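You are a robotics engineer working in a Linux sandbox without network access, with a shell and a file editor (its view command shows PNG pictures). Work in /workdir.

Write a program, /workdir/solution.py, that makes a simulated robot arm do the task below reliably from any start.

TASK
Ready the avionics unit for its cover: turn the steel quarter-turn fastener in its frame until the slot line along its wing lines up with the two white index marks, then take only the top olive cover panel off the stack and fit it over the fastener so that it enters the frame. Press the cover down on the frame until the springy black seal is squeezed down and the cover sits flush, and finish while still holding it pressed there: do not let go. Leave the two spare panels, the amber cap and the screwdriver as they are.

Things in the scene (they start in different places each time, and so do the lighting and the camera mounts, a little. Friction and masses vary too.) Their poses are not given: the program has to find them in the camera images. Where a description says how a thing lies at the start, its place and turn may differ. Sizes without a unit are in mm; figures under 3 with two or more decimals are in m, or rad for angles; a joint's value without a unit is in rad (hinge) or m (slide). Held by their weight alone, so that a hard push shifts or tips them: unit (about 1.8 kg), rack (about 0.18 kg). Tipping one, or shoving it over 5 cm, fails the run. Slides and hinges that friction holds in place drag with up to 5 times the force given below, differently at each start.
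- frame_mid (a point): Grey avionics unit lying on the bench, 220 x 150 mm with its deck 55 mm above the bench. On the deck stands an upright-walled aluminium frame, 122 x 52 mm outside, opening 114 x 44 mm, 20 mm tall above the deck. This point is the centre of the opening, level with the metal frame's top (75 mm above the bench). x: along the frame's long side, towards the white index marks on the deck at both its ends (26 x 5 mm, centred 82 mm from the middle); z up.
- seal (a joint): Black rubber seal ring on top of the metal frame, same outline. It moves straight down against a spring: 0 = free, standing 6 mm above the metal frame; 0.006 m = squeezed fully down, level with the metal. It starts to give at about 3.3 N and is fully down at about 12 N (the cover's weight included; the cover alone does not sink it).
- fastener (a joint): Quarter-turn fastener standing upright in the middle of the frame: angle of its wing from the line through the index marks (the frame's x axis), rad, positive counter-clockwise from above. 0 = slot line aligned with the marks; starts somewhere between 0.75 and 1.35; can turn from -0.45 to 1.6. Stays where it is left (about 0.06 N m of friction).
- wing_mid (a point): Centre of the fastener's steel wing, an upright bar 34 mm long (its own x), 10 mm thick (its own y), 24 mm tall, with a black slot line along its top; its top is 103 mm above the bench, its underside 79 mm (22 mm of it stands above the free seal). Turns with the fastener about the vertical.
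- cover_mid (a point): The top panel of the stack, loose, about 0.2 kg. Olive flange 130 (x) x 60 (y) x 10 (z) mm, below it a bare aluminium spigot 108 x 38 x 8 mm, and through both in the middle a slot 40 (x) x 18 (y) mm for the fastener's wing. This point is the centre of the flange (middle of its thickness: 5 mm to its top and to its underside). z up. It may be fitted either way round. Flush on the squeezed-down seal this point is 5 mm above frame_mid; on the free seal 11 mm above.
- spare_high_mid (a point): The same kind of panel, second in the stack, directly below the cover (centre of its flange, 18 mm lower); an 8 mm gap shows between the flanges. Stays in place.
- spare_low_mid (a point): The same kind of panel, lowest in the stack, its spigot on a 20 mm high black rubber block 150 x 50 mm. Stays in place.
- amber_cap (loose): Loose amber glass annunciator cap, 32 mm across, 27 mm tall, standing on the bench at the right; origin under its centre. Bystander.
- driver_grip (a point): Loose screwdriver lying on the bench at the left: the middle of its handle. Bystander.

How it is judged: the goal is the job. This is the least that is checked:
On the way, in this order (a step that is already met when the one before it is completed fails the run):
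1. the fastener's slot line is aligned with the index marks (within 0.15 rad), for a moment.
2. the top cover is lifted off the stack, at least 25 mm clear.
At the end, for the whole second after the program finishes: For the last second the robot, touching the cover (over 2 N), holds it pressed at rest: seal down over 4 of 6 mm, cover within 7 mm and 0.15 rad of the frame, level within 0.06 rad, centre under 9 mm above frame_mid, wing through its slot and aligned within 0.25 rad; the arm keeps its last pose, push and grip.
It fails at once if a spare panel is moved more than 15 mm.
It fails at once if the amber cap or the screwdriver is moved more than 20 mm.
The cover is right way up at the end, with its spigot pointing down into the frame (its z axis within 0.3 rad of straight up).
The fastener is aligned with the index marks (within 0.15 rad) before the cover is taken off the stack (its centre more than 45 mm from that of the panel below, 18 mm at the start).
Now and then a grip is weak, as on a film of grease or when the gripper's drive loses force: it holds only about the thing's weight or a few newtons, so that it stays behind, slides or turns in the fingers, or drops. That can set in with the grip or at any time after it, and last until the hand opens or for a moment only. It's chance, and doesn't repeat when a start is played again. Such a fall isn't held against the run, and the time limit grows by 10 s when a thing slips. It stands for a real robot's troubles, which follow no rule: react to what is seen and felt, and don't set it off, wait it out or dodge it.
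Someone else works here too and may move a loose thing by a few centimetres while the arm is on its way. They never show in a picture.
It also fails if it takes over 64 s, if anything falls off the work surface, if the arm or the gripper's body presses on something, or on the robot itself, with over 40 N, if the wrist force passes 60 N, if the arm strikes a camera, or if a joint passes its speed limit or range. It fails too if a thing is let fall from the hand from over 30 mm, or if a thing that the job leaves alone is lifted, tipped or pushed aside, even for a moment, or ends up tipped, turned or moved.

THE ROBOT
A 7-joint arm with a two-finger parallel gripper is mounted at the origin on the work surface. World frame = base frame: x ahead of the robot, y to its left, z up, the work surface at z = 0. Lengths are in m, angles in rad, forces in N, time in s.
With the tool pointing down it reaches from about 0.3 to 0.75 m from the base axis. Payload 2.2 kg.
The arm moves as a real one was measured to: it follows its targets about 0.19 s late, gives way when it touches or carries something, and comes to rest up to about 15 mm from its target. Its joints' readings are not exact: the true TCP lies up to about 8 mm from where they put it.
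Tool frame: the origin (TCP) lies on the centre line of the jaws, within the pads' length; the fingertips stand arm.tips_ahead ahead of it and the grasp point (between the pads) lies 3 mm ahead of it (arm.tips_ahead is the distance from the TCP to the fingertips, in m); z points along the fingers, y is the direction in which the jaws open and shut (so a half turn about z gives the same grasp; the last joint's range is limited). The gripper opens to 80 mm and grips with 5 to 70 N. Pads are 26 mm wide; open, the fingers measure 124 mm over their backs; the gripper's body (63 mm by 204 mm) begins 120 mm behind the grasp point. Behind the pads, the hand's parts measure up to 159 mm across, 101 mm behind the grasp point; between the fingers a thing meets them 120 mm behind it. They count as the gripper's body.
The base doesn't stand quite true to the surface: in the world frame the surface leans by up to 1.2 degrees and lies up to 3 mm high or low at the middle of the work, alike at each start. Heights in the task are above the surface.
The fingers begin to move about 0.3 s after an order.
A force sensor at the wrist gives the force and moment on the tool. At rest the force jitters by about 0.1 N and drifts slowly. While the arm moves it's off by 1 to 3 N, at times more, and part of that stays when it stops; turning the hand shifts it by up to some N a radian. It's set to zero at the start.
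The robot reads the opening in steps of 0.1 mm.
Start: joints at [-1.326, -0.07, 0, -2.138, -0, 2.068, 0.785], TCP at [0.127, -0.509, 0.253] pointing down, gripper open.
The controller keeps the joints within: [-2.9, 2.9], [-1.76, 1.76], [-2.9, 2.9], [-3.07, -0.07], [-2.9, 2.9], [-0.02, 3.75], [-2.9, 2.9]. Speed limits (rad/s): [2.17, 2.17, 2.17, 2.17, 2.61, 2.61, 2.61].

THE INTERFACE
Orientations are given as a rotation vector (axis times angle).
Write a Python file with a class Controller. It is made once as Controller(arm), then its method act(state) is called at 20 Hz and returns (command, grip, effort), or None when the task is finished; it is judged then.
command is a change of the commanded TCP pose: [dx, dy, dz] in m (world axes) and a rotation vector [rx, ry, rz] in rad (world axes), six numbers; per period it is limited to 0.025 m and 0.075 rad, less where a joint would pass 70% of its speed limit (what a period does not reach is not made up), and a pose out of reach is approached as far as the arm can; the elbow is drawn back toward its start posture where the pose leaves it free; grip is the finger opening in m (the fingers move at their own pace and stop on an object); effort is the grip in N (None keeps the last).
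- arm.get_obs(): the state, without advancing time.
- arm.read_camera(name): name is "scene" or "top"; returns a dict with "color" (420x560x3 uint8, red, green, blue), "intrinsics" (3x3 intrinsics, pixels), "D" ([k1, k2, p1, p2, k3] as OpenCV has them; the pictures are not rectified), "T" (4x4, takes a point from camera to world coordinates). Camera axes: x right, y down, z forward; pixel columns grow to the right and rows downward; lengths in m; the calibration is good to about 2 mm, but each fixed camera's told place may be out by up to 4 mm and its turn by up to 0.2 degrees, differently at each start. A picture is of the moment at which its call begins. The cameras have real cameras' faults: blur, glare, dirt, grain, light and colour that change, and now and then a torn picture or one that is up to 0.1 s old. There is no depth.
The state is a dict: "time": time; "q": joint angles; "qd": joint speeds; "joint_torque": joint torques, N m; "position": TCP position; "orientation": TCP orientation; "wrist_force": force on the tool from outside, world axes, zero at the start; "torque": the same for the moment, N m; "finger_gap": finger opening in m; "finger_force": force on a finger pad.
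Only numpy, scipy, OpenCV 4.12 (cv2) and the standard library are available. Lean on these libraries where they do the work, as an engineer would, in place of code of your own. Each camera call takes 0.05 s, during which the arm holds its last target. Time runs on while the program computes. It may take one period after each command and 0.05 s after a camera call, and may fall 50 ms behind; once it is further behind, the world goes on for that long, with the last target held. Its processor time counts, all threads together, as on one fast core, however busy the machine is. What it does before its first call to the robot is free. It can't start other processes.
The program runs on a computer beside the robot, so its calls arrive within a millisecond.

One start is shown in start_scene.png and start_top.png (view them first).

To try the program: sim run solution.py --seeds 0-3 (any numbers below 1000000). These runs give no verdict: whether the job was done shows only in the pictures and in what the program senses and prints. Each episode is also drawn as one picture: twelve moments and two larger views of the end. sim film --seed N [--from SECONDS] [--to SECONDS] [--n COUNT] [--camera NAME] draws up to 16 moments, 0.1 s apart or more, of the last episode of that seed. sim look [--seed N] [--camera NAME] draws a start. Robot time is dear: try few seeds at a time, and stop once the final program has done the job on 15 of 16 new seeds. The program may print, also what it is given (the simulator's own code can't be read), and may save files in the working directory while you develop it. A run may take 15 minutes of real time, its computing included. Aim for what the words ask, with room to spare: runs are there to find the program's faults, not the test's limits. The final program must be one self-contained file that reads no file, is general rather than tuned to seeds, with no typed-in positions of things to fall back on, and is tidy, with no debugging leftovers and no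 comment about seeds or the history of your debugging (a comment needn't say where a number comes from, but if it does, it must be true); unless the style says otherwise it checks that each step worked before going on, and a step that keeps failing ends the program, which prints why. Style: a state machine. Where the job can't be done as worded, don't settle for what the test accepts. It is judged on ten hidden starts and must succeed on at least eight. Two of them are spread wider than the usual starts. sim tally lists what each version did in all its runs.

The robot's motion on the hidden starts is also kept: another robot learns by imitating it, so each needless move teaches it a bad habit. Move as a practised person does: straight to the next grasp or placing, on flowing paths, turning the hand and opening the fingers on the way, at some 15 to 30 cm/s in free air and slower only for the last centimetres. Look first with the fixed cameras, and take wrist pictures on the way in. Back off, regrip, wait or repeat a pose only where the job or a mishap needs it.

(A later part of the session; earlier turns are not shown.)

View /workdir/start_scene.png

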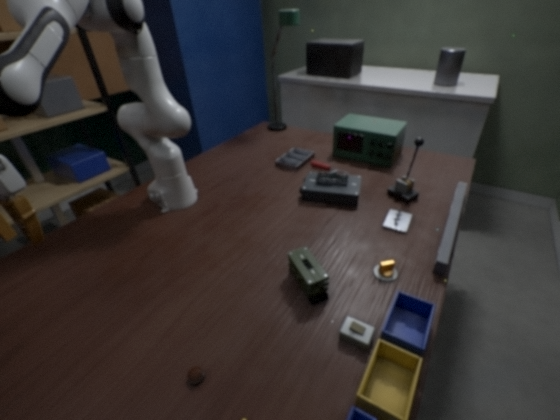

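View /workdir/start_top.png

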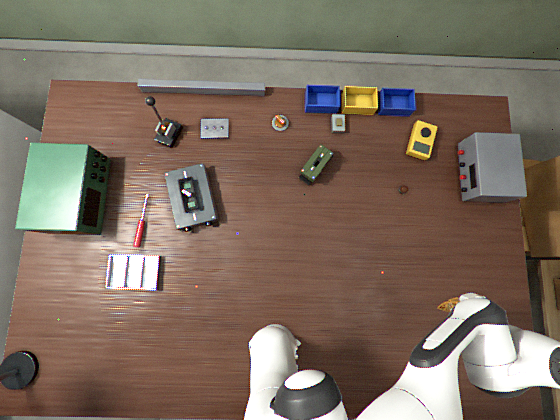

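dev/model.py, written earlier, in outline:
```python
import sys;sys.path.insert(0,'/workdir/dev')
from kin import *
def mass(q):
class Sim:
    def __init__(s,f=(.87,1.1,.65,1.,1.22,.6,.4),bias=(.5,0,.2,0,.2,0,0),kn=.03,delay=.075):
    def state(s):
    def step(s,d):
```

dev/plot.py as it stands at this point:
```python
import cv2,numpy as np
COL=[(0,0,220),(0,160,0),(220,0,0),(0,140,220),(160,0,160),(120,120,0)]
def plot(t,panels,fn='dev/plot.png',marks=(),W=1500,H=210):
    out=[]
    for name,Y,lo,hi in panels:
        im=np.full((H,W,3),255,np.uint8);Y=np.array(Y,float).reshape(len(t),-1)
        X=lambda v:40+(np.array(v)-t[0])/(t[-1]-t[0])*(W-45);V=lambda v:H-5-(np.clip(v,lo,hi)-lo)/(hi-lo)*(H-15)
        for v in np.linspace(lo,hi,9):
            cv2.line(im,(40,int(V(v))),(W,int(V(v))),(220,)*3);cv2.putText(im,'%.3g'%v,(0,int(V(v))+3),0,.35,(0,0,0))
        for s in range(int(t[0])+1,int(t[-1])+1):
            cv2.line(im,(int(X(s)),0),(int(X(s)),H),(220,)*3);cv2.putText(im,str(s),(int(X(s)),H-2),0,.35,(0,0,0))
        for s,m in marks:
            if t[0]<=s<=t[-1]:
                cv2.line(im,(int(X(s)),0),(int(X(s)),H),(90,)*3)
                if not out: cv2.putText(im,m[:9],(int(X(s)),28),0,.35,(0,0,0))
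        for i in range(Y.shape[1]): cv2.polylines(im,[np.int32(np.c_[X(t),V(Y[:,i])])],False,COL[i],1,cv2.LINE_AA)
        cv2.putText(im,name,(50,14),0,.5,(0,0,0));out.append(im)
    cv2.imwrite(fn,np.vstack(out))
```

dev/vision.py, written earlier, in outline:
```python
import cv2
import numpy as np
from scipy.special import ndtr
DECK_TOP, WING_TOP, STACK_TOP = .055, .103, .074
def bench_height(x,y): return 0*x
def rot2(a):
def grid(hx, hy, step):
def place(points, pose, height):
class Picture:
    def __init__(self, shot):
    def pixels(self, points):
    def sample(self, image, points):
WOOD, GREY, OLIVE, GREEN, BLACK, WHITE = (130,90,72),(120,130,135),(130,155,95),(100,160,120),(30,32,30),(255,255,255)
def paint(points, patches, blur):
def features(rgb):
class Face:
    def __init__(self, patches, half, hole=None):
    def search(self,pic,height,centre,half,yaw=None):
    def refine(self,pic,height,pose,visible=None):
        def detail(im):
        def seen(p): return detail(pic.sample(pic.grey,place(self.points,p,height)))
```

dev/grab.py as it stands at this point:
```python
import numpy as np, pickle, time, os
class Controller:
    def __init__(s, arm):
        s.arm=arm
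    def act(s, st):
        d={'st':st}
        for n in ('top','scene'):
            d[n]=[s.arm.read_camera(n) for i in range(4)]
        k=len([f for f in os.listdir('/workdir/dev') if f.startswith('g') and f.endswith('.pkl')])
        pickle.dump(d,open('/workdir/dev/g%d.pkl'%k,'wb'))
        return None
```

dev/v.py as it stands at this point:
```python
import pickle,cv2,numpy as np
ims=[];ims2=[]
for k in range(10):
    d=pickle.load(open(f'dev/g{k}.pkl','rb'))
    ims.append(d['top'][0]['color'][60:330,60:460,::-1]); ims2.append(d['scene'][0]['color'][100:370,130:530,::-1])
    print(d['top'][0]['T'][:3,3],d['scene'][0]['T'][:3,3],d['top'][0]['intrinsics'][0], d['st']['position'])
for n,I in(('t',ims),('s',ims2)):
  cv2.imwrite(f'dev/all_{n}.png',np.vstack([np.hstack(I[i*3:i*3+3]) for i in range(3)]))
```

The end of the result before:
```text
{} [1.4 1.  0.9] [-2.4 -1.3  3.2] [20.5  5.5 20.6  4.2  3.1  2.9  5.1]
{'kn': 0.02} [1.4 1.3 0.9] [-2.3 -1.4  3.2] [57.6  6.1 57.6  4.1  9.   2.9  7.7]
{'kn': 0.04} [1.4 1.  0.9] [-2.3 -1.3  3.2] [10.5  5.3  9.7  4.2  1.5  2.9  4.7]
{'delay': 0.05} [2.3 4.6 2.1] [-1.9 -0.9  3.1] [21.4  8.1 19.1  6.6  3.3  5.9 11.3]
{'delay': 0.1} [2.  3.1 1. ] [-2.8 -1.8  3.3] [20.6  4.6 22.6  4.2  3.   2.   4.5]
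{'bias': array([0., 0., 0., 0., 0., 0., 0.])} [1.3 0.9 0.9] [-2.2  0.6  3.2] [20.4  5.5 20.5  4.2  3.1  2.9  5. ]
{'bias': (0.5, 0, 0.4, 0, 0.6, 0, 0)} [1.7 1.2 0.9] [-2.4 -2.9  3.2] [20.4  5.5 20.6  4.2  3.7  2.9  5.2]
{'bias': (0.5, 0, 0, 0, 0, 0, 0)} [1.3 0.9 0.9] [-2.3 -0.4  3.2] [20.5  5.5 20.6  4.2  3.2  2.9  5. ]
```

```bash
cd /workdir; cat > dev/tune.py <<'E'
import sys;sys.path.insert(0,'/workdir/dev')
from model import *
from plot import plot
def down(y): return R.from_euler('z',y)*R.from_rotvec([np.pi,0,0])
def pose(st):
    m=R.from_rotvec(st['orientation']).as_matrix();return np.array([*st['position'],m[1,2],-m[0,2],np.arctan2(m[1,0],m[0,0])])
Rm=lambda v:R.from_rotvec([v[3],v[4],0])*down(v[5])
FR=np.array((.87,1.1,.65,1.,1.22,.6,.4))
def refs(p0):
    c=p0.copy();out=[];mk=[]
    for g,T,w in [([.52,.22,.17,.8],2.8,0),([.52,.22,.115,.8],.7,.7),([.52,.22,.115,-.3],1.1,.4),([.52,.22,.17,-.3],.5,0),([.6,-.15,.15,.2],1.7,0),([.6,-.15,.085,.2],.8,.7),([.6,-.15,.16,.2],.6,0),([.52,.22,.16,-.3],1.7,0),([.52,.22,.11,-.3],1.2,.5),([.524,.22,.11,-.3],.3,.6),([.524,.217,.11,-.3],.3,.6)]:
        g=np.array([*g[:3],0,0,g[3]]);n=int(T*20)
        for i in range(1,n+1): u=i/n;out.append(c+(g-c)*u**3*(10-15*u+6*u*u))
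        mk.append(len(out));c=g;out+=[g]*int(w*20)
    return out,mk
def run(P,show=False,**kw):
    fr,v0,lam,kp,ki,dff,mff,sm=P
    s=Sim(kn=.036,**kw);p=pose(s.state());p[3:5]=0;rf,mk=refs(p);H=[p]*5;cmd=p.copy();bias=np.zeros(7);E=[];C=[];ff=np.zeros(7)
    for r in rf:
        st=s.state();p=pose(st);q=st['q'];H.append(r)
        e=H[-4]*.5+H[-3]*.5-p
        J=jac(q,.2903)[0];Jf=jac(q,.107)[0];Pi=np.linalg.pinv(J)
        K=np.diag([40,30,50,25,35,25,10.])+Jf.T*np.repeat([400,15],3)@Jf;D=np.diag([4,6,5,5,3,2,1.])+Jf.T*np.repeat([37,2],3)@Jf
        v=Pi@(H[-1]-H[-2])/.05-.72*(np.eye(7)-Pi@J)[2]*q[2]
        a=Pi@(H[-1]-2*H[-2]+H[-3])/.0025
        eq=Pi@e
        ff+=sm*(fr*FR*np.tanh((v+lam*eq)/v0)-ff)
        bias+=ki*.05*K@Pi@(e/max(1,np.abs(e/[.004,.004,.004,.02,.02,.02]).max()))
        tau=ff+dff*D@v+mff*mass(q)@a+bias
        n=r+J@np.linalg.solve(K,tau)+kp*e
        s.step(np.r_[n[:3]-cmd[:3],(Rm(n)*Rm(cmd).inv()).as_rotvec()]);C.append(n-r);cmd=n;E.append(e)
    E=np.array(E)*1000;C=np.array(C)*1000
    if show: plot(np.arange(len(E))*.05,[('e',E[:,:3],-8,8),('r',E[:,3:],-30,30),('c',C[:,:3],-30,30)],marks=[(m*.05,'') for m in mk])
    n=np.linalg.norm(E*[1,1,1,.15,.15,.15],axis=1)
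    idx=np.concatenate([np.arange(mk[i]-4,min(len(n),mk[i]+14)) for i in(1,5,8,9,10)])
    return np.sqrt((n[idx]**2).mean()),np.sqrt((n**2).mean()),np.sqrt((np.diff(C[:,:3],2,axis=0)**2).mean())
V=[dict(bias=(.15,.6,0,-.6,0,0,0)),dict(bias=(0,1,0,-.3,0,-.1,0),f=FR*.8,delay=.09),dict(bias=(.3,.3,0,-.8,0,0,0),f=FR*1.25)]
def cost(P):
    r=np.mean([run(P,**k) for k in V],0);return r[0]+.15*r[1]+.3*r[2],r
if __name__=='__main__':
    from multiprocessing import Pool
    P=np.array([.9,.02,3,.2,1.2,.9,.5,.8]);rng=np.random.default_rng(0)
    print(cost([0,.02,3,.3,2.5,0,0,1]),cost(P));best=cost(P)[0]
    with Pool(4) as pool:
        for it in range(14):
            X=P*np.exp(rng.normal(0,.25,(12,8)));X[:,7]=np.minimum(X[:,7],1);c=pool.map(cost,X);i=np.argsort([x[0] for x in c])
            P=np.exp(np.log(X[i[:3]]).mean(0));print(X[i[0]].round(3),c[i[0]],flush=True)
    print(P.round(3),cost(P));run(P,True,**V[0])
E
time OMP_NUM_THREADS=1 python3 dev/tune.py
```

View /workdir/dev/plot.png

```text
(np.float64(10.438502646491008), array([ 7.44383007, 19.56649129,  0.19899628])) (np.float64(3.9745773273662532), array([2.895707  , 5.0720882 , 1.06019034]))
[0.657 0.029 4.2   0.243 1.282 0.832 0.72  1.   ] (np.float64(3.501355311492099), array([2.4384752 , 5.09702054, 0.99442344]))
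[0.813 0.026 3.682 0.172 1.598 0.943 0.86  1.   ] (np.float64(3.241725771113027), array([2.23584604, 4.14544792, 1.28020848]))
[0.918 0.019 2.669 0.226 1.404 0.71  0.898 1.   ] (np.float64(3.2652801131830373), array([2.0589135, 5.4645171, 1.2889635]))
[0.909 0.017 3.188 0.273 1.03  0.801 0.945 1.   ] (np.float64(2.912978308706015), array([1.84376242, 4.36971467, 1.37919561]))
[0.842 0.016 1.968 0.21  0.846 0.855 1.172 0.812] (np.float64(2.940006444292914), array([1.92477844, 4.11451473, 1.32683599]))
[1.211 0.012 2.468 0.251 1.521 0.749 1.256 0.745] (np.float64(3.019128967411513), array([1.90209938, 4.24864791, 1.599108  ]))
[0.929 0.009 2.364 0.181 1.221 0.841 0.95  0.73 ] (np.float64(2.9238306841516186), array([1.90026828, 4.22169636, 1.3010265 ]))
[1.054 0.009 1.653 0.394 1.17  0.847 1.036 0.767] (np.float64(2.9299105471685434), array([1.9363346 , 3.69936902, 1.46223531]))
[0.796 0.014 2.447 0.297 2.02  0.71  1.163 0.622] (np.float64(3.088650323035663), array([1.9645117 , 5.15200737, 1.17112507]))
[0.828 0.014 2.85  0.369 1.387 0.716 1.052 0.704] (np.float64(3.0328494523380987), array([1.92695205, 5.02613894, 1.17325521]))
[0.914 0.01  2.286 0.265 1.281 0.707 1.229 0.458] (np.float64(3.074392852185513), array([1.92291572, 5.29437806, 1.19106807]))
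[0.9   0.016 2.709 0.352 1.007 0.852 1.228 0.639] (np.float64(2.8600579055410615), array([1.90073906, 3.77827152, 1.30859374]))
[1.187 0.014 2.723 0.296 0.541 0.7   1.154 0.506] (np.float64(2.803956088946416), array([1.66155346, 5.18157448, 1.21722153]))
[1.015 0.011 2.702 0.603 0.814 0.847 1.071 0.594] (np.float64(2.7051030131892473), array([1.78347313, 3.56655163, 1.28882381]))
[0.793 0.011 3.364 0.397 0.898 0.823 0.983 0.665] (np.float64(2.8234314656653834), array([1.84479623, 4.19875269, 1.16274112]))

real	2m51.637s
user	9m50.149s
sys	0m0.199s
```

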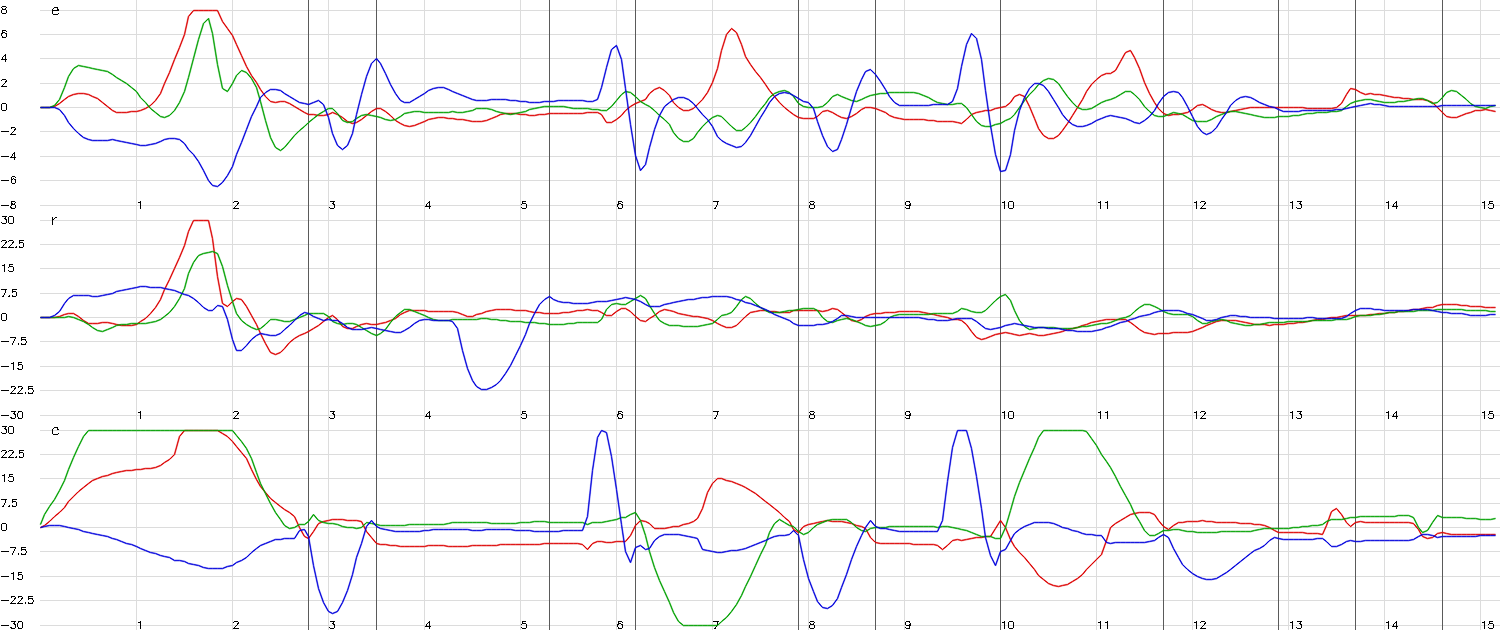

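```bash
cd /workdir; cat > dev/motion.py <<'E'
import numpy as np
from scipy.spatial.transform import Rotation
PERIOD = 0.05
HAND_TILT = np.zeros(2)
# ---------------------------------------------------------------- arm

# Modified DH rows (a, d, sine of alpha), and distances from the last joint's origin.
LINKS = [(0, 0.333, 0), (0, 0, -1), (0, 0.316, 1), (0.0825, 0, 1),
         (-0.0825, 0.384, -1), (0, 0, 1), (0.088, 0, 1)]
FLANGE, TCP = 0.107, 0.2903


def joint_frames(q):
    frames, frame = [], np.eye(4)
    for (a, d, sa), c, s in zip(LINKS, np.cos(q), np.sin(q)):
        ca = 1 - abs(sa)
        frame = frame @ [[c, -s, 0, a], [s * ca, c * ca, -sa, -d * sa],
                         [s * sa, c * sa, ca, d * ca], [0, 0, 0, 1]]
        frames.append(frame)
    return np.array(frames)


def jacobian(frames, reach):
    axes, origins = frames[:, :3, 2], frames[:, :3, 3]
    return np.hstack([np.cross(axes, origins[-1] + reach * axes[-1] - origins), axes]).T


def hand_pose(state):
    """The TCP as (x, y, z, yaw, tilt about x, tilt about y)."""
    m = Rotation.from_rotvec(state["orientation"]).as_matrix()
    return np.array([*state["position"], m[1, 2], -m[0, 2], np.arctan2(m[1, 0], m[0, 0])])


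def hand_rotation(pose):
    return Rotation.from_rotvec([pose[3], pose[4], 0]) * Rotation.from_euler("xz", [np.pi, pose[5]])


class Path:
    """Planned (x, y, z, yaw) over time: a sum of smooth strokes, which blend where they overlap."""

    def __init__(self, start):
        self.start, self.strokes = np.array(start, float), []

    def add(self, change, begin, duration):
        self.strokes.append((np.array(change, float), begin, duration))

    def at(self, time):
        pose = self.start.copy()
        for change, begin, duration in self.strokes:
            if time > begin:
                pose += change * (1 - np.cos(np.pi * min(1, (time - begin) / duration))) / 2
        return pose

    @property
    def goal(self):
        return self.at(np.inf)

    @property
    def end(self):
        return max((begin + duration for _, begin, duration in self.strokes), default=0)


class Servo:
    """Makes the soft, sticky arm follow a path: model feed-forward plus gentle feedback."""

    DELAY = 0.125
    JOINT_STIFFNESS, TOOL_STIFFNESS = np.diag([40, 30, 50, 25, 35, 25, 10]), np.repeat([400, 15], 3)
    JOINT_DAMPING, TOOL_DAMPING = np.diag([4, 6, 5, 5, 3, 2, 1]), np.repeat([37, 2], 3)
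    JOINT_INERTIA, TOOL_INERTIA = np.diag([0.4, 0.4, 0.3, 0.15, 0.04, 0.04, 0.04]), np.repeat([3, 0], 3)
    FRICTION = np.array([0.82, 1.05, 0.6, 0.95, 1.15, 0.57, 0.38])
    JOINT_STEP = 0.64 * PERIOD * np.array([2.17] * 4 + [2.61] * 3)
    ERROR_SCALE = np.repeat([0.004, 0.02], 3)

    def __init__(self, state):
        self.commanded = hand_pose(state)
        self.bias, self.friction = np.zeros(7), np.zeros(7)

    def command(self, state, path, free=(), push=0.0, learn=True):
        """Next TCP step. No feedback acts along the `free` axes; `push` is a downward force."""
        def wanted(ago):
            return np.insert(path.at(state["time"] - ago), 3, HAND_TILT)

        q, frames = state["q"], joint_frames(state["q"])
        jac, flange = jacobian(frames, TCP), jacobian(frames, FLANGE)
        inverse = np.linalg.pinv(jac)
        stiffness = self.JOINT_STIFFNESS + flange.T * self.TOOL_STIFFNESS @ flange
        damping = self.JOINT_DAMPING + flange.T * self.TOOL_DAMPING @ flange
        inertia = self.JOINT_INERTIA + flange.T * self.TOOL_INERTIA @ flange

        now, before, earlier = wanted(0), wanted(PERIOD), wanted(2 * PERIOD)
        elbow_drift = -0.72 * q[2] * (np.eye(7) - inverse @ jac)[2]
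        speed = inverse @ (now - before) / PERIOD + elbow_drift
        acceleration = inverse @ (now - 2 * before + earlier) / PERIOD ** 2
        error = wanted(self.DELAY) - hand_pose(state)
        error[5] = (error[5] + np.pi) % (2 * np.pi) - np.pi
        error[list(free)] = 0

        sliding = np.tanh((speed + 2.7 * inverse @ error) / 0.013)
        self.friction += 0.65 * (self.FRICTION * sliding - self.friction)
        if learn:
            bounded = error / max(1, np.abs(error / self.ERROR_SCALE).max())
            self.bias += 0.9 * PERIOD * stiffness @ inverse @ bounded
        torque = self.friction + self.bias + 0.83 * damping @ speed + inertia @ acceleration - push * jac[2]
        step = now + 0.4 * error + jac @ np.linalg.solve(stiffness, torque) - self.commanded
        step /= max(1, np.linalg.norm(step[:3]) / 0.024, np.linalg.norm(step[3:]) / 0.073,
                    np.abs(inverse @ step / self.JOINT_STEP).max())
        turn = hand_rotation(self.commanded + step) * hand_rotation(self.commanded).inv()
        self.commanded = self.commanded + step
        return np.concatenate([step[:3], turn.as_rotvec()])
E
cat > dev/exp3.py <<'E'
import sys;sys.path.insert(0,'/workdir/dev')
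from vision import *
from motion import *
from plot import plot
class Controller:
    def __init__(s,arm):
        s.arm=arm;s.unit=Face(UNIT,(.11,.075),(.067,.036));s.cov=Face(COVER,(.065,.03));s.g=s.run();s.log=[];s.grip=.08;s.servo=None
    def act(s,st):
        s.st=st
        if s.servo is None: s.servo=Servo(st);s.path=Path(hand_pose(st)[[0,1,2,5]])
        try: next(s.g)
        except StopIteration:
            t=np.array([l[0]['time'] for l in s.log]);E=np.array([l[1] for l in s.log])*1000
            plot(t,[('err',E[:,:3],-8,8),('rot',E[:,3:],-30,30),('F',[l[0]['wrist_force'] for l in s.log],-8,8),('gap',[l[0]['finger_gap'] for l in s.log],0,.08),('bias',[l[2][:6] for l in s.log],-2,2)],'/workdir/dev/plot.png');return None
        st=s.arm.get_obs()
        s.log.append((st,np.insert(s.path.at(st['time']-.125),3,[0,0])-hand_pose(st),s.servo.bias.copy()))
        return s.servo.command(st,s.path),s.grip,30
    def touch(s,xy,yaw,h,nm):
        t=s.arm.get_obs()['time'];g=s.path.goal;d=np.array([*xy,.17,yaw])-g
        T=np.linalg.norm(d[:2])/.22+.2
        s.path.add(d*[0,0,1,0],t,.7 if d[2]>0 else T);s.path.add(d*[1,1,0,1],t+.3,T);s.path.add([0,0,h+.022+.02-.17,0],t+T,.7);s.path.add([0,0,-.04,0],t+T+.5,2.5)
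        while s.st['time']<t+T+.6: yield
        f0=s.st['wrist_force'][2]
        while s.st['wrist_force'][2]-f0<2.5 and s.st['time']<s.path.end: yield
        p=s.st['position'];print('H',nm,*p[:2].round(3),round((p[2]-.022-h)*1000,1))
        s.path=Path(hand_pose(s.st)[[0,1,2,5]])
    def run(s):
        pic=Picture(s.arm.read_camera('top'))
        U=s.unit.refine(pic,.055,s.unit.search(pic,.055,(.53,0),(.24,.45))[1])[1]
        C=s.cov.refine(pic,.074,s.cov.search(pic,.074,(.53,0),(.24,.45))[1])[1]
        yield from s.touch(U[:2],U[2],.055,'u')
        s.grip=.04
        yield from s.touch(C[:2],C[2],.074,'c')
E
sim run dev/exp3.py --seeds 0-7 | grep -v drawn
```

View /workdir/dev/plot.png

```text
seed 0: ran (11.42 s, 0.22 s of it while the program computed)
  peaks (forces smoothed over 0.04 s; joint_speed as a share of its limit): {'wrist_N': 6.77, 'joint_speed': 0.31}
  printed:
    H u 0.523 0.248 -0.8
    H c 0.448 -0.197 5.6
seed 1: ran (10.42 s, 0.17 s of it while the program computed)
  peaks (forces smoothed over 0.04 s; joint_speed as a share of its limit): {'wrist_N': 7.19, 'joint_speed': 0.36}
  printed:
    H u 0.584 -0.201 4.8
    H c 0.438 0.314 -0.7
seed 2: ran (10.92 s, 0.22 s of it while the program computed)
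  peaks (forces smoothed over 0.04 s; joint_speed as a share of its limit): {'wrist_N': 6.38, 'joint_speed': 0.29}; upsets: ['unit was moved 19 mm at 3.8 s']
  printed:
    H u 0.609 0.201 -1.2
    H c 0.63 -0.093 2.2
seed 3: ran (9.06 s, 0.16 s of it while the program computed)
  peaks (forces smoothed over 0.04 s; joint_speed as a share of its limit): {'wrist_N': 7.17, 'joint_speed': 0.31}; upsets: ['unit was moved 25 mm at 1.9 s']
  printed:
    H u 0.564 -0.258 21.4
    H c 0.388 0.219 1.0
seed 4: ran (10.68 s, 0.18 s of it while the program computed)
  peaks (forces smoothed over 0.04 s; joint_speed as a share of its limit): {'wrist_N': 5.93, 'joint_speed': 0.34}
  printed:
    H u 0.508 0.166 1.0
    H c 0.627 -0.201 3.8
seed 5: ran (9.42 s, 0.17 s of it while the program computed)
  peaks (forces smoothed over 0.04 s; joint_speed as a share of its limit): {'wrist_N': 7.33, 'joint_speed': 0.35}
  printed:
    H u 0.442 -0.099 5.0
    H c 0.631 0.193 -1.5
seed 6: ran (11.1 s, 0.2 s of it while the program computed)
  peaks (forces smoothed over 0.04 s; joint_speed as a share of its limit): {'wrist_N': 7.08, 'joint_speed': 0.3}
  printed:
    H u 0.458 0.263 -0.1
    H c 0.64 -0.067 1.8
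seed 7: ran (8.97 s, 0.17 s of it while the program computed)
  peaks (forces smoothed over 0.04 s; joint_speed as a share of its limit): {'wrist_N': 7.03, 'joint_speed': 0.21}
  printed:
    H u 0.453 -0.247 7.3
    H c 0.555 0.126 0.3
8 run
```

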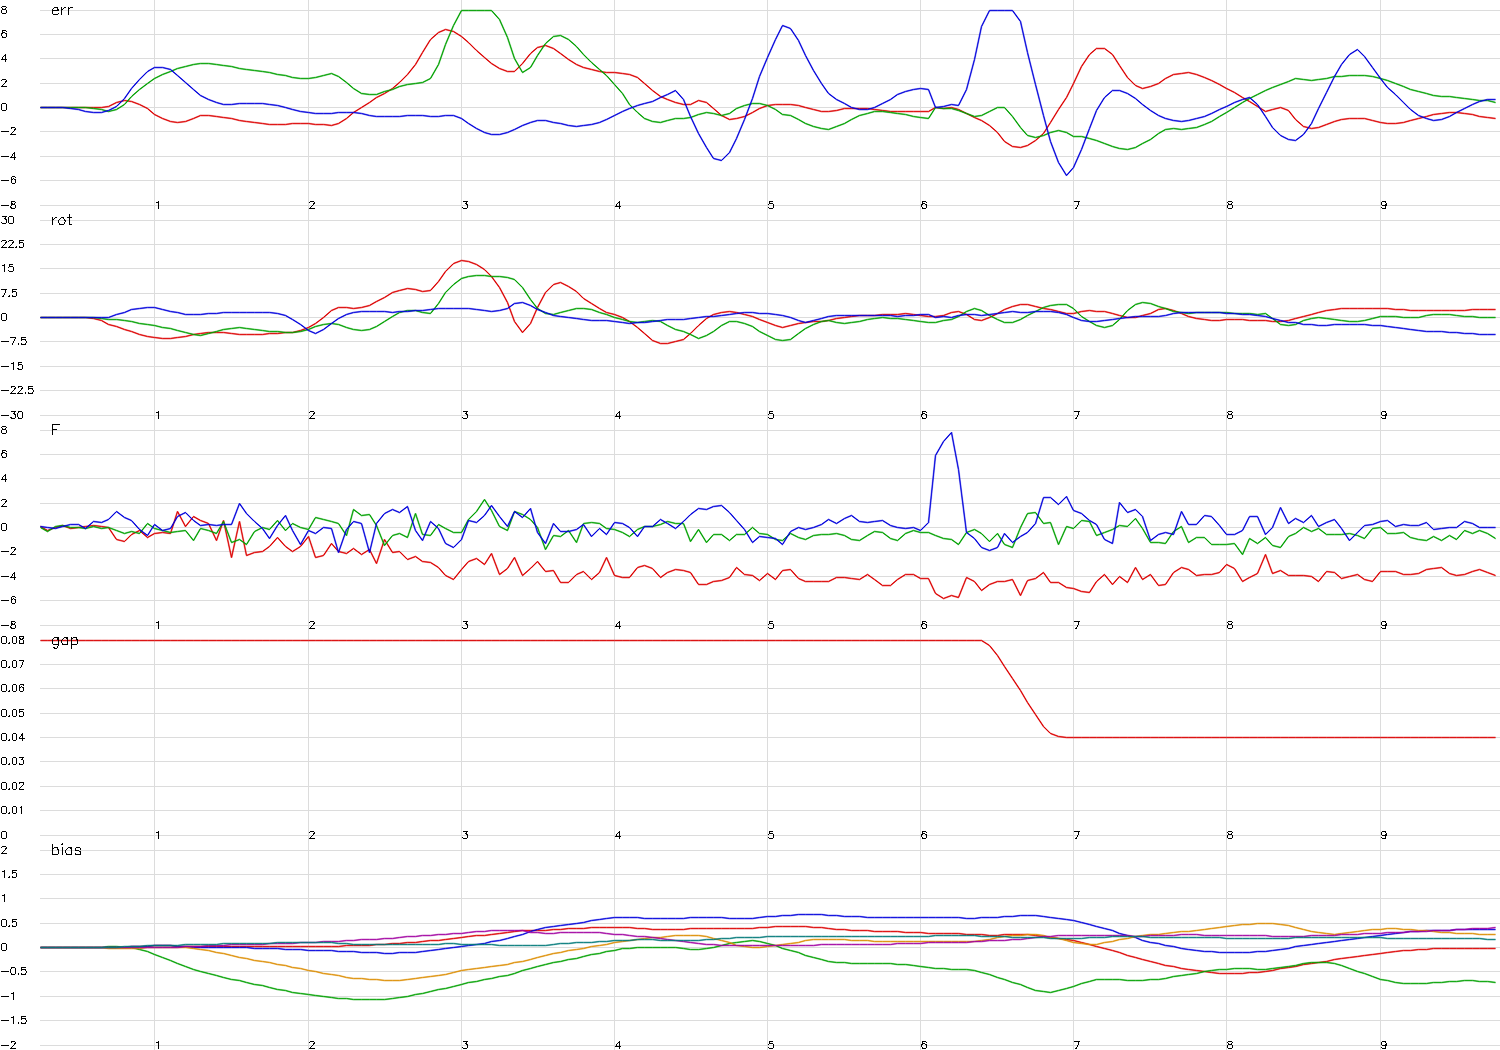

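```bash
cd /workdir; python3 -c "
import numpy as np
D=np.array([[.523,.248,-.8],[.448,-.197,5.6],[.584,-.201,4.8],[.438,.314,-.7],[.609,.201,-1.2],[.63,-.093,2.2],[.388,.219,1],[.508,.166,1],[.627,-.201,3.8],[.442,-.099,5],[.631,.193,-1.5],[.458,.263,-.1],[.64,-.067,1.8],[.453,-.247,7.3],[.555,.126,.3]])
A=np.c_[np.ones(len(D)),D[:,0]-.5,D[:,1]];c=np.linalg.lstsq(A,D[:,2])[0];print(c,(A@c-D[:,2]).round(1))"
```

```text
[  2.83752997 -12.85740736 -13.57253572] [-0.   0.6 -0.3  0.1 -0.1  0.2  0.3 -0.5  0.1 -0.1  0.  -0.1  0.1 -0.5
  0.1]
```

```bash
cd /workdir; cat > dev/head.py <<'E'
"""Align the quarter-turn fastener, then fit the top cover of the stack and hold it pressed.

The top camera locates the unit and the cover; the scene camera keeps watch on them while the arm
hides them from above. Gripping the wing ties the camera's frame to the arm's. A state machine
(see State and Controller) runs the job. Units are m, rad, N and s unless marked otherwise.
"""
from collections import Counter
from enum import Enum

import cv2
import numpy as np
from scipy.spatial.transform import Rotation
from scipy.special import ndtr

cv2.setNumThreads(1)

PERIOD = 0.05

# Heights above the bench, and sizes of the parts.
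DECK_TOP, FRAME_TOP, SEAL_TOP, WING_TOP, STACK_TOP = 0.055, 0.075, 0.081, 0.103, 0.074
FLANGE_DEPTH, SPIGOT_DEPTH = 0.010, 0.008
PANEL_DEPTH = FLANGE_DEPTH + SPIGOT_DEPTH
COVER_WIDTH, WING_WIDTH, PAD_WIDTH = 0.060, 0.010, 0.026

# The bench's lean against the robot's base, calibrated by touching parts of known height.
BENCH_LEVEL, BENCH_SLOPE = 0.00927, np.array([-0.01286, -0.01357])
HAND_TILT = np.array([BENCH_SLOPE[1], -BENCH_SLOPE[0]])

# Centre and half size of the part of the bench within the arm's reach.
WORK_CENTRE, WORK_HALF = np.array([0.53, 0.0]), np.array([0.25, 0.48])


def bench(xy):
    return BENCH_LEVEL + np.asarray(xy) @ BENCH_SLOPE


def rot2(angle):
    c, s = np.cos(angle), np.sin(angle)
    return np.array([[c, -s], [s, c]])


def fold(angle):
    """The angle up to half turns, which change neither a grasp nor the look of a part."""
    return (angle + np.pi / 2) % np.pi - np.pi / 2


E
cat > dev/see.py <<'E'


# ---------------------------------------------------------------- vision

# Top faces as mirrored rectangles in mm: (x, y, half length, half width, colour).
WOOD, GREY, OLIVE = (130, 90, 72), (120, 130, 135), (130, 155, 95)
GREEN, BLACK, WHITE = (100, 160, 120), (30, 32, 30), (255, 255, 255)
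UNIT_FACE = [(0, 0, 110, 75, GREY), (0, 0, 61, 26, BLACK), (36, 0, 11, 14, GREEN),
             (82, 0, 13, 2.5, WHITE), (100, 65, 3.5, 3.5, WHITE)]
COVER_FACE = [(0, 0, 65, 30, OLIVE), (0, 0, 20, 9, BLACK),
              (32, 0, 7, 2.5, WHITE), (57, 23, 2.5, 2.5, WHITE)]
COARSE, FINE = 0.005, 0.002


def grid(half, step):
    nx, ny = np.round(np.asarray(half) / step)
    return np.stack(np.meshgrid(np.arange(-nx, nx + 1), np.arange(-ny, ny + 1)), -1) * step


def lay(points, pose, height):
    """World points of a flat grid laid at pose (x, y, yaw) and a height above the bench."""
    xy = points @ rot2(pose[2]).T + pose[:2]
    return np.dstack([xy, height + bench(xy)])


def paint(points, patches, ground, blur):
    image = np.zeros(points.shape[:2] + (3,)) + ground
    for x, y, hx, hy, colour in patches:
        d = np.abs(points) * 1000 - (x, y)
        share = np.prod(ndtr((d + (hx, hy)) / blur) - ndtr((d - (hx, hy)) / blur), -1)
        image += share[..., None] * (colour - image)
    return image.astype(np.float32)


def detail(image, weight, sigma):
    """The image less its local mean; pixels of zero weight take no part and come out as zero."""
    mean = cv2.GaussianBlur(image * weight, (0, 0), sigma) / (cv2.GaussianBlur(weight, (0, 0), sigma) + 1e-6)
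    return (image - mean) * weight


def features(rgb, weight):
    """Contrast in brightness and hue, which changes little with the lighting."""
    r, g, b = cv2.split(cv2.log(rgb + 15))
    return cv2.merge([detail(g, weight, 4), detail(2 * (g - r), weight, 10), detail(g - b, weight, 10)])


def arm_capsules(q, holding):
    """The arm, hand and any held cover as (end, end, radius), generously sized."""
    frames = joint_frames(q)
    origin = frames[:, :3, 3]
    along, across, ahead = (frames[6, :3, :3] @ Rotation.from_euler("z", -np.pi / 4).as_matrix()).T
    palm, tips = origin[6] + 0.15 * ahead, origin[6] + (TCP + 0.015) * ahead
    capsules = [(origin[i], origin[j], 0.085) for i, j in ((1, 2), (2, 3), (3, 4))]
    capsules += [(origin[4], origin[6], 0.07), (origin[6] - 0.03 * ahead, palm, 0.06),
                 (palm - 0.075 * across, palm + 0.075 * across, 0.052)]
    capsules += [(palm + side * across, tips + 0.7 * side * across, 0.026) for side in (-0.05, 0, 0.05)]
    if holding:
        capsules.append((tips - 0.05 * along, tips + 0.05 * along, 0.042))
    return capsules


class Picture:
    """A camera picture that is sampled at world points, with a mask of what the arm leaves in view."""

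    def __init__(self, shot, capsules):
        self.colour = shot["color"].astype(np.float32)
        self.grey = cv2.cvtColor(self.colour, cv2.COLOR_RGB2GRAY)
        self.matrix, self.distortion = shot["intrinsics"], shot["D"]
        self.eye, self.axes = shot["T"][:3, 3], shot["T"][:3, :3]
        self.clear = np.ones_like(self.grey)
        for *ends, radius in capsules:
            ends = np.array(ends)
            depth = max(0.1, ((ends - self.eye) @ self.axes[:, 2]).min())
            a, b = np.clip(self.pixels(ends), -2000, 2000).astype(int).tolist()
            cv2.line(self.clear, a, b, 0, int(2 * radius * self.matrix[0, 0] / depth) + 1)

    def pixels(self, points):
        """OpenCV's projection, without the derivatives that make projectPoints too slow here."""
        local = (points - self.eye) @ self.axes
        x, y = local[..., 0] / local[..., 2], local[..., 1] / local[..., 2]
        k1, k2, p1, p2, k3 = self.distortion
        r = np.minimum(x * x + y * y, 1.5)
        radial = 1 + r * (k1 + r * (k2 + r * k3))
        u = x * radial + 2 * p1 * x * y + p2 * (r + 2 * x * x)
        v = y * radial + 2 * p2 * x * y + p1 * (r + 2 * y * y)
        return (np.stack([u, v], -1) * self.matrix.diagonal()[:2] + self.matrix[:2, 2]).astype(np.float32)

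    def sample(self, image, points):
        """The image at the world points, and which of them are in view."""
        pixels = self.pixels(points)
        return (cv2.remap(image, pixels, None, cv2.INTER_LINEAR, borderMode=cv2.BORDER_REPLICATE),
                cv2.remap(self.clear, pixels, None, cv2.INTER_NEAREST))


def best_match(image, weight, template):
    """Best normalised correlation over the visible pixels, and its sub-pixel (column, row)."""
    energy = (template ** 2).sum(-1)
    shown = cv2.matchTemplate(weight, energy, cv2.TM_CCORR)
    power = cv2.matchTemplate((image ** 2).sum(-1), np.float32(energy > 0), cv2.TM_CCORR)
    score = cv2.matchTemplate(image, template, cv2.TM_CCORR)
    score /= np.sqrt(np.maximum(shown, 0.4 * energy.sum()) * np.maximum(power, 1e-3))
    _, best, _, (u, v) = cv2.minMaxLoc(score)
    peak = np.array([u, v], float)
    for axis, line in enumerate((score[v, max(u - 1, 0):u + 2], score[max(v - 1, 0):v + 2, u])):
        if len(line) == 3:
            peak[axis] += (line[2] - line[0]) / (2 * (2 * line[1] - line[0] - line[2]) + 1e-9)
    return best, peak


class Part:
    """A part known by its top face. Its pose (x, y, yaw) is in the frame of the top camera."""

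    YAWS = np.arange(-np.pi / 2, np.pi / 2, np.pi / 24)
    RANGE = np.array([0.07, 0.07])

    def __init__(self, patches, height, raised=(0, 0)):
        """`raised` is the half size of a middle part that stands above the face."""
        self.height, self.half = height, np.array(patches[0][2:4]) / 1000
        self.pose = self.quality = self.memory = None
        self.span = np.full(2, np.hypot(*self.half) + COARSE)
        self.outlines = []
        for yaw in self.YAWS:
            points = grid(self.span, COARSE) @ rot2(yaw)
            inside = np.float32((np.abs(points) < self.half + 0.015).all(-1))
            self.outlines.append(features(paint(points, patches, WOOD, 3), np.ones_like(inside)) * inside[..., None])
        self.points = grid(self.half - FINE, FINE)
        self.flat = np.float32((np.abs(self.points) >= raised).any(-1))
        self.markings = cv2.cvtColor(paint(self.points, patches[1:], patches[0][4], 2), cv2.COLOR_RGB2GRAY)

    def in_view(self, picture):
        return picture.sample(picture.grey, lay(self.points[::4, ::4], self.pose, self.height))[1].mean()

    def search(self, picture, centre, half, near_yaw=None, skip=None):
        """Rough pose of the best likeness in a region, leaving out the surroundings of `skip`."""
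        points = lay(grid(half + self.span, COARSE), np.append(centre, 0), self.height)
        colour, weight = picture.sample(picture.colour, points)
        if skip is not None:
            weight[(np.abs((points[..., :2] - skip[:2]) @ rot2(skip[2])) < self.half + 0.01).all(-1)] = 0
        image = features(cv2.GaussianBlur(colour, (0, 0), 0.6), weight)
        _, peak, yaw = max(((*best_match(image, weight, outline), yaw)
                            for yaw, outline in zip(self.YAWS, self.outlines)
                            if near_yaw is None or abs(fold(yaw - near_yaw)) < 0.35), key=lambda m: m[0])
        return np.append(points[0, 0, :2] + (peak + len(self.outlines[0]) // 2) * COARSE, yaw)

    def refine(self, picture, pose):
        """Align the face's markings with the picture: (correlation, pose)."""
        middle = np.array(self.flat.shape[::-1]) // 2
        for blur in (9, 3):
            grey, weight = picture.sample(picture.grey, lay(self.points, pose, self.height))
            weight *= self.flat
            try:
                score, warp = cv2.findTransformECC(
                    detail(self.markings, weight, 5), detail(grey, weight, 5), np.eye(2, 3, dtype=np.float32),
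                    cv2.MOTION_EUCLIDEAN, (cv2.TERM_CRITERIA_COUNT | cv2.TERM_CRITERIA_EPS, 12, 1e-4), None, blur)
            except cv2.error:
                return 0.0, pose
            shift = (warp @ np.append(middle, 1) - middle) * FINE
            pose = pose + np.append(rot2(pose[2]) @ shift, np.arctan2(warp[1, 0], warp[0, 0]))
        return score, pose

    def find(self, pictures, centre, half, skip=None):
        """Locate the part afresh in several top pictures; a faulty picture is outvoted."""
        for first in pictures[:2]:
            rough = self.search(first, centre, half, skip=skip)
            scores, poses = zip(*(self.refine(picture, rough) for picture in pictures))
            if np.median(scores) > 0.5:
                self.pose, self.quality = np.median(poses, 0), np.median(scores)
                return True
        return False

    def follow_from_top(self, picture):
        """The part's pose near its last one, or None if it is not seen well."""
        if self.in_view(picture) < 0.8:
            return None
        score, pose = self.refine(picture, self.pose)
        if score < 0.85 * self.quality:
            score, pose = self.refine(picture, self.search(picture, self.pose[:2], self.RANGE, self.pose[2]))
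            pose[2] = self.pose[2] + fold(pose[2] - self.pose[2])
        return pose if score > 0.85 * self.quality else None

    def remember(self, picture):
        """Keep the part's look in a scene picture, at several turns, to follow it from there."""
        self.memory = []
        points = grid(self.half + 0.012, COARSE)
        for turn in np.linspace(-0.24, 0.24, 9):
            turned = points @ rot2(turn)
            colour, weight = picture.sample(picture.colour, lay(turned, self.pose, self.height))
            self.memory.append((turn, features(colour, weight)))
        self.remembered_yaw = self.pose[2]

    def follow_from_side(self, picture):
        """The part's pose near its last one, or None if it is not seen well."""
        frame = np.append(self.pose[:2], self.remembered_yaw)
        points = grid(self.half + 0.012 + self.RANGE, COARSE)
        colour, weight = picture.sample(picture.colour, lay(points, frame, self.height))
        image = features(colour, weight)
        score, peak, turn = max(((*best_match(image, weight, look), turn) for turn, look in self.memory),
                                key=lambda m: m[0])
        shift = (peak - (np.array(image.shape[1::-1]) - self.memory[0][1].shape[1::-1]) / 2) * COARSE
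        self.side_score = score
        return frame + np.append(rot2(frame[2]) @ shift, turn) if score > 0.55 else None


def wing_angle(picture, unit_pose):
    """The fastener's angle: the turn at which a bright bar best fits the wing's top."""
    points = grid((0.0165, 0.0105), 0.0015)
    bar = np.abs(points[..., 1]) < WING_WIDTH / 2
    angles = np.arange(-0.5, 1.7, 0.03)
    views = [picture.sample(picture.grey, lay(points, unit_pose + (0, 0, a), WING_TOP))[0] for a in angles]
    return angles[np.argmax([view[bar].mean() - view[~bar].mean() for view in views])]
E
python3 - <<'E'
m=open('/workdir/dev/motion.py').read()
m=m[m.index('# -----'):].replace("(x, y, z, yaw, tilt about x, tilt about y)","(x, y, z, tilt about x, tilt about y, yaw)")
open('/workdir/dev/arm.py','w').write(m)
E
cat dev/head.py dev/arm.py dev/see.py > dev/lib.py
cat > dev/p3.py <<'E'
import sys;sys.path.insert(0,'dev')
from lib import *
import pickle,time
np.set_printoptions(precision=3,suppress=True,linewidth=200)
u=Part(UNIT_FACE,DECK_TOP,(.067,.036));c=Part(COVER_FACE,STACK_TOP)
for k in range(10):
    d=pickle.load(open(f'dev/g{k}.pkl','rb'));caps=arm_capsules(d['st']['q'],False)
    T=[Picture(x,caps) for x in d['top']];S=[Picture(x,caps) for x in d['scene']]
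    for p in(u,c):
        t=time.time();ok=p.find(T[:3],WORK_CENTRE,WORK_HALF);t1=time.time()
        r=p.search(T[0],WORK_CENTRE,WORK_HALF);r2=p.search(T[0],WORK_CENTRE,WORK_HALF,skip=p.pose)
        p.remember(S[0]);p0=p.pose.copy();p.pose=p0+(.02,-.015,.1);t2=time.time()
        a=p.follow_from_top(T[3]);t3=time.time();b=p.follow_from_side(S[2]);t4=time.time()
        print(k,ok,round(p.quality,2),p0,(r-p0)*1000,'2nd %.2f'%p.refine(T[0],r2)[0],None if a is None else (a-p0)*1000,(b-p0)*1000,'%.2f t %.3f %.3f %.3f'%(p.side_score,t1-t,t3-t2,t4-t3),wing_angle(T[0],p0) if p is u else '')
E
OMP_NUM_THREADS=1 python3 dev/p3.py
```

```text
0 True 0.86 [ 0.523  0.248 -0.488] [  0.55    0.267 -35.949] 2nd 0.00 [-0.01  -0.009  0.094] [-0.334 -1.358  0.   ] 0.78 t 0.253 0.029 0.019 0.7900000000000011
0 True 0.93 [ 0.447 -0.195 -0.231] [  0.291   1.502 -31.274] 2nd 0.00 [-0.002  0.    -0.18 ] [-0.611 -1.022  0.   ] 0.70 t 0.136 0.015 0.011 
1 False 0.86 [ 0.543  0.233 -0.388] [  38.678 -432.396  780.349] 2nd 0.00 None [ 0.972 -0.705  0.   ] 0.88 t 0.395 0.036 0.025 1.0900000000000014
1 True 0.89 [ 0.438  0.313 -0.138] [-0.563 -0.1    6.637] 2nd 0.00 [ 0.008 -0.007 -0.538] [   1.825   17.722 -180.   ] 0.73 t 0.167 0.019 0.014 
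2 True 0.81 [ 0.609  0.201 -0.409] [ 1.025 -1.267 16.307] 2nd 0.00 [-0.026  0.098  0.725] [-0.34  -1.289  0.   ] 0.76 t 0.224 0.039 0.029 0.9700000000000013
2 True 0.94 [ 0.628 -0.093 -0.377] [  0.984  -0.717 -15.292] 2nd 0.34 [ 0.061 -0.036 -2.116] [-0.628 -0.755  0.   ] 0.68 t 0.207 0.018 0.013 
3 True 0.83 [ 0.561 -0.256  0.081] [ 0.181  0.158 50.244] 2nd 0.00 [0.001 0.003 0.211] [-0.58  -0.525  0.   ] 0.75 t 0.220 0.043 0.026 1.3000000000000016
3 True 0.94 [ 0.388  0.219 -0.38 ] [ -1.769  -0.188 -13.111] 2nd 0.00 [ 0.1    0.004 -0.129] [-1.483  0.674  0.   ] 0.55 t 0.182 0.018 0.013 
4 True 0.91 [ 0.508  0.165 -0.423] [ 0.917 -0.074 30.644] 2nd 0.00 [0.01  0.006 0.011] [0.314 0.75  0.   ] 0.58 t 0.241 0.033 0.025 1.2700000000000016
4 True 0.85 [ 0.625 -0.199  0.011] [ -0.297   1.832 -10.889] 2nd 0.37 [-0.006  0.007  0.764] [ 0.255 -0.315  0.   ] 0.65 t 0.167 0.017 0.013 
5 True 0.78 [ 0.441 -0.099 -0.219] [  0.516  -0.893 -42.555] 2nd 0.00 [ 0.017 -0.013  0.228] [ 1.698 -1.96   0.   ] 0.78 t 0.213 0.032 0.021 0.9700000000000013
5 True 0.94 [ 0.631  0.193 -0.18 ] [ 0.068 -0.526 48.758] 2nd 0.00 [-0.005 -0.004  0.225] [ 2.557 -4.969  0.   ] 0.63 t 0.147 0.016 0.010 
6 True 0.82 [ 0.458  0.262 -0.124] [ 0.673 -0.019 -7.151] 2nd 0.16 [ 0.016 -0.042  0.564] [ 1.41  -0.251  0.   ] 0.59 t 0.192 0.028 0.020 0.7900000000000011
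6 True 0.85 [ 0.638 -0.067 -0.23 ] [  0.77   -0.519 -31.437] 2nd 0.00 [0.072 0.061 1.805] [0.644 1.122 0.   ] 0.63 t 0.149 0.015 0.010 
7 True 0.88 [ 0.451 -0.245 -0.272] [-0.217  0.097 10.694] 2nd 0.13 [ 0.011 -0.015 -0.095] [-1.346  0.724  0.   ] 0.69 t 0.188 0.025 0.021 0.8500000000000012
Traceback (most recent call last):
  File "/workdir/dev/p3.py", line 14, in <module>
    print(k,ok,round(p.quality,2),p0,(r-p0)*1000,'2nd %.2f'%p.refine(T[0],r2)[0],None if a is None else (a-p0)*1000,(b-p0)*1000,'%.2f t %.3f %.3f %.3f'%(p.side_score,t1-t,t3-t2,t4-t3),wing_angle(T[0],p0) if p is u else '')
                                                                                                                     ~^~~
TypeError: unsupported operand type(s) for -: 'NoneType' and 'float'
```

```bash
cd /workdir; python3 - <<'E'
s=open('dev/see.py').read()
a=s.index('def best_match');b=s.index('class Part')
s=s[:a]+'''def peak_offset(values, at):
    """Where a parabola through the maximum and its neighbours peaks, relative to that maximum."""
    if not 0 < at < len(values) - 1:
        return 0.0
    low, mid, high = values[at - 1:at + 2]
    return (high - low) / (2 * (2 * mid - low - high) + 1e-9)


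def best_match(image, weight, templates, turns):
    """Normalised correlation over the visible pixels, for templates at evenly spaced turns.

    Returns the best score and its (x, y, turn) from the middle of the image.
    """
    power = cv2.matchTemplate((image ** 2).sum(-1), np.float32(templates[0].any(-1)), cv2.TM_CCORR)
    maps = []
    for template in templates:
        energy = (template ** 2).sum(-1)
        shown = np.maximum(cv2.matchTemplate(weight, energy, cv2.TM_CCORR), 0.4 * energy.sum())
        maps.append(cv2.matchTemplate(image, template, cv2.TM_CCORR) / np.sqrt(shown * np.maximum(power, 0.01)))
    maps = np.array(maps)
    k, v, u = np.unravel_index(maps.argmax(), maps.shape)
    cell = np.array([u + peak_offset(maps[k, v], u), v + peak_offset(maps[k, :, u], v)])
    turn = turns[k] + peak_offset(maps.max((1, 2)), k) * (turns[1] - turns[0])
    return maps[k, v, u], np.append((cell - (np.array(maps.shape[:0:-1]) - 1) / 2) * COARSE, turn)


'''+s[b:]
a=s.index('    YAWS =');b=s.index('    def in_view')
s=s[:a]+'''    ALL_YAWS, SMALL_TURNS = np.arange(-13, 14) * np.pi / 24, np.linspace(-0.3, 0.3, 7)
    RANGE = np.array([0.07, 0.07])

    def __init__(self, patches, height, raised=(0, 0)):
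        """`raised` is the half size of a middle part that stands above the face."""
        self.height, self.half = height, np.array(patches[0][2:4]) / 1000
        self.pose = self.quality = self.side_looks = self.side_yaw = None
        wide = grid(self.half + 0.012 + self.RANGE, COARSE)
        look = features(paint(wide, patches, WOOD, 3), np.ones(wide.shape[:2], np.float32))
        self.span = np.full(2, np.hypot(*self.half))
        self.any_looks = self.turned(look, self.ALL_YAWS, self.span)
        self.near_looks = self.turned(look, self.SMALL_TURNS, self.half + 0.012)
        self.surroundings = wide
        self.points = grid(self.half - FINE, FINE)
        self.flat = np.float32((np.abs(self.points) >= raised).any(-1))
        self.markings = cv2.cvtColor(paint(self.points, patches[1:], patches[0][4], 2), cv2.COLOR_RGB2GRAY)

    @staticmethod
    def turned(look, turns, half):
        """Templates cut from the middle of a feature image, one for each turn."""
        points, middle = grid(half, COARSE), np.array(look.shape[1::-1]) // 2
        inside = np.float32(np.linalg.norm(points / half, axis=-1) <= (1 if half[0] == half[1] else 2))[..., None]
        return [inside * cv2.remap(look, np.float32(points @ rot2(turn) / COARSE + middle), None, cv2.INTER_LINEAR)
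                for turn in turns]

'''+s[b:]
a=s.index('    def search');b=s.index('    def refine')
s=s[:a]+'''    def search(self, picture, centre, half, skip=None):
        """Rough pose of the best likeness in a region, leaving out a part like it at `skip`."""
        points = lay(grid(half + self.span, COARSE), np.append(centre, 0), self.height)
        colour, weight = picture.sample(picture.colour, points)
        if skip is not None:
            weight[(np.abs((points[..., :2] - skip[:2]) @ rot2(skip[2])) < self.half + 0.01).all(-1)] = 0
        return np.append(centre, 0) + best_match(features(colour, weight), weight, self.any_looks, self.ALL_YAWS)[1]

    def search_near(self, picture, pose, looks):
        colour, weight = picture.sample(picture.colour, lay(self.surroundings, pose, self.height))
        score, change = best_match(features(colour, weight), weight, looks, self.SMALL_TURNS)
        return score, pose + np.append(rot2(pose[2]) @ change[:2], change[2])

'''+s[b:]
a=s.index('            score, pose = self.refine(picture, self.search(');b=s.index('def wing_angle')
s=s[:a]+'''            score, pose = self.refine(picture, self.search_near(picture, self.pose, self.near_looks)[1])
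        return pose if score > 0.85 * self.quality else None

    def remember(self, picture):
        """Keep the part's look in a scene picture, to follow it from there."""
        look = features(*picture.sample(picture.colour, lay(self.surroundings, self.pose, self.height)))
        self.side_looks, self.side_yaw = self.turned(look, self.SMALL_TURNS, self.half + 0.012), self.pose[2]

    def follow_from_side(self, picture):
        """The part's pose near its last one, or None if it is not seen well."""
        score, pose = self.search_near(picture, np.append(self.pose[:2], self.side_yaw), self.side_looks)
        self.side_score = score
        return pose if score > 0.55 else None


'''+s[b:]
s=s.replace("cv2.log(rgb + 15))","cv2.log(cv2.GaussianBlur(rgb, (0, 0), 0.7) + 15))")
s=s.replace("detail(2 * (g - r), weight, 10), detail(g - b, weight, 10)","detail(2 * (g - r), weight, 6), detail(g - b, weight, 6)")
s=s.replace("for blur in (9, 3)","for blur in (13, 3)")
open('dev/see.py','w').write(s)
E
cat dev/head.py dev/arm.py dev/see.py > dev/lib.py;OMP_NUM_THREADS=1 python3 dev/p3.py
```

```text
0 True 0.86 [ 0.523  0.248 -0.488] [ 0.919 -0.58   2.41 ] 2nd 0.00 [-0.011 -0.018  0.034] [-0.348  0.058  0.567] 0.97 t 0.188 0.027 0.014 0.7900000000000011
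0 True 0.93 [ 0.447 -0.195 -0.231] [0.452 1.584 8.977] 2nd 0.00 [ 0.003  0.007 -0.364] [ 0.011  0.057 -7.35 ] 0.97 t 0.141 0.011 0.008 
1 True 0.76 [ 0.582 -0.2    0.45 ] [-0.052  0.133 -2.239] 2nd 0.00 [0.027 0.01  0.239] [ 0.079  0.1   -0.389] 0.98 t 0.211 0.030 0.015 0.9400000000000013
1 True 0.9 [ 0.438  0.313 -0.138] [-0.665 -0.273 -6.276] 2nd 0.00 [ 0.026 -0.003 -0.698] [ 0.357 -0.595 -3.972] 0.99 t 0.157 0.012 0.008 
2 True 0.81 [ 0.609  0.201 -0.409] [ 0.974 -1.67   3.478] 2nd 0.00 [-0.038  0.099  0.56 ] [ 0.247 -0.023 -3.328] 1.00 t 0.213 0.025 0.014 0.9700000000000013
2 True 0.94 [ 0.628 -0.093 -0.378] [ 1.073 -0.863 -0.967] 2nd 0.26 [ 0.056 -0.032 -1.956] [ 0.28  -0.099  4.41 ] 0.99 t 0.159 0.011 0.008 
3 True 0.83 [ 0.561 -0.256  0.081] [ 0.195 -0.013 10.962] 2nd 0.00 [0.045 0.004 0.185] [-0.001 -0.027 -0.978] 0.99 t 0.215 0.029 0.018 1.3000000000000016
3 True 0.94 [ 0.388  0.219 -0.38 ] [-1.679 -0.205  6.521] 2nd 0.00 [ 0.083  0.005 -0.151] [ 0.969 -0.205  4.826] 0.99 t 0.155 0.012 0.009 
4 True 0.91 [ 0.508  0.165 -0.423] [ 1.019 -0.265 11.201] 2nd 0.00 [ 0.036 -0.004 -0.128] [0.088 0.021 0.409] 1.00 t 0.197 0.025 0.015 1.2700000000000016
4 True 0.86 [ 0.625 -0.199  0.01 ] [-0.705  1.819 14.283] 2nd 0.00 [0.019 0.01  1.086] [-0.012 -0.095  2.625] 1.00 t 0.153 0.013 0.008 
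5 True 0.78 [ 0.441 -0.099 -0.219] [ 0.435 -0.945 -3.544] 2nd 0.00 [ 0.011 -0.021 -0.007] [ 0.107  0.29  -5.162] 0.95 t 0.204 0.028 0.015 0.9700000000000013
5 True 0.94 [ 0.631  0.193 -0.181] [-0.127 -0.604 -4.3  ] 2nd 0.00 [-0.005 -0.003  0.064] [ 0.115 -0.104 -1.696] 0.97 t 0.162 0.014 0.008 
6 True 0.82 [ 0.458  0.262 -0.124] [ 0.767 -0.079 -8.802] 2nd 0.08 [ 0.019 -0.036  0.491] [ 0.762 -0.517 -0.643] 0.96 t 0.192 0.025 0.014 0.7900000000000011
6 True 0.85 [ 0.638 -0.067 -0.231] [ -0.594   0.251 -26.847] 2nd 0.00 [0.056 0.074 2.239] [ 0.13   0.496 -0.21 ] 0.98 t 0.152 0.012 0.008 
7 True 0.88 [ 0.451 -0.245 -0.273] [-0.351  0.154  0.234] 2nd 0.00 [ 0.014 -0.025  0.083] [-0.126  0.181 -1.768] 0.99 t 0.189 0.025 0.015 0.8500000000000012
7 True 0.91 [0.554 0.125 0.02 ] [-1.412 -0.466 11.815] 2nd 0.00 [-0.021  0.007  0.041] [ 0.053 -0.116 -2.011] 1.00 t 0.156 0.012 0.008 
8 True 0.92 [0.529 0.139 0.286] [ 0.034  0.482 -4.97 ] 2nd 0.00 [-0.     0.016  0.258] [-0.161  0.087  0.719] 1.00 t 0.187 0.018 0.011 0.8200000000000012
8 True 0.93 [ 0.573 -0.156 -0.217] [-0.838  0.932 -6.405] 2nd 0.00 [ 0.015 -0.024  0.668] [-0.115  0.351  5.152] 0.99 t 0.157 0.012 0.008 
9 False 0.92 [0.549 0.124 0.386] [  66.486 -346.598 -109.331] 2nd 0.48 None [-0.41  -0.552  2.208] 0.97 t 0.396 0.019 0.014 1.2400000000000015
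9 True 0.83 [0.485 0.243 0.694] [ 1.017  0.717 -9.998] 2nd 0.23 [-0.2    0.128 -6.504] [0.303 0.135 0.924] 1.00 t 0.154 0.015 0.008
```

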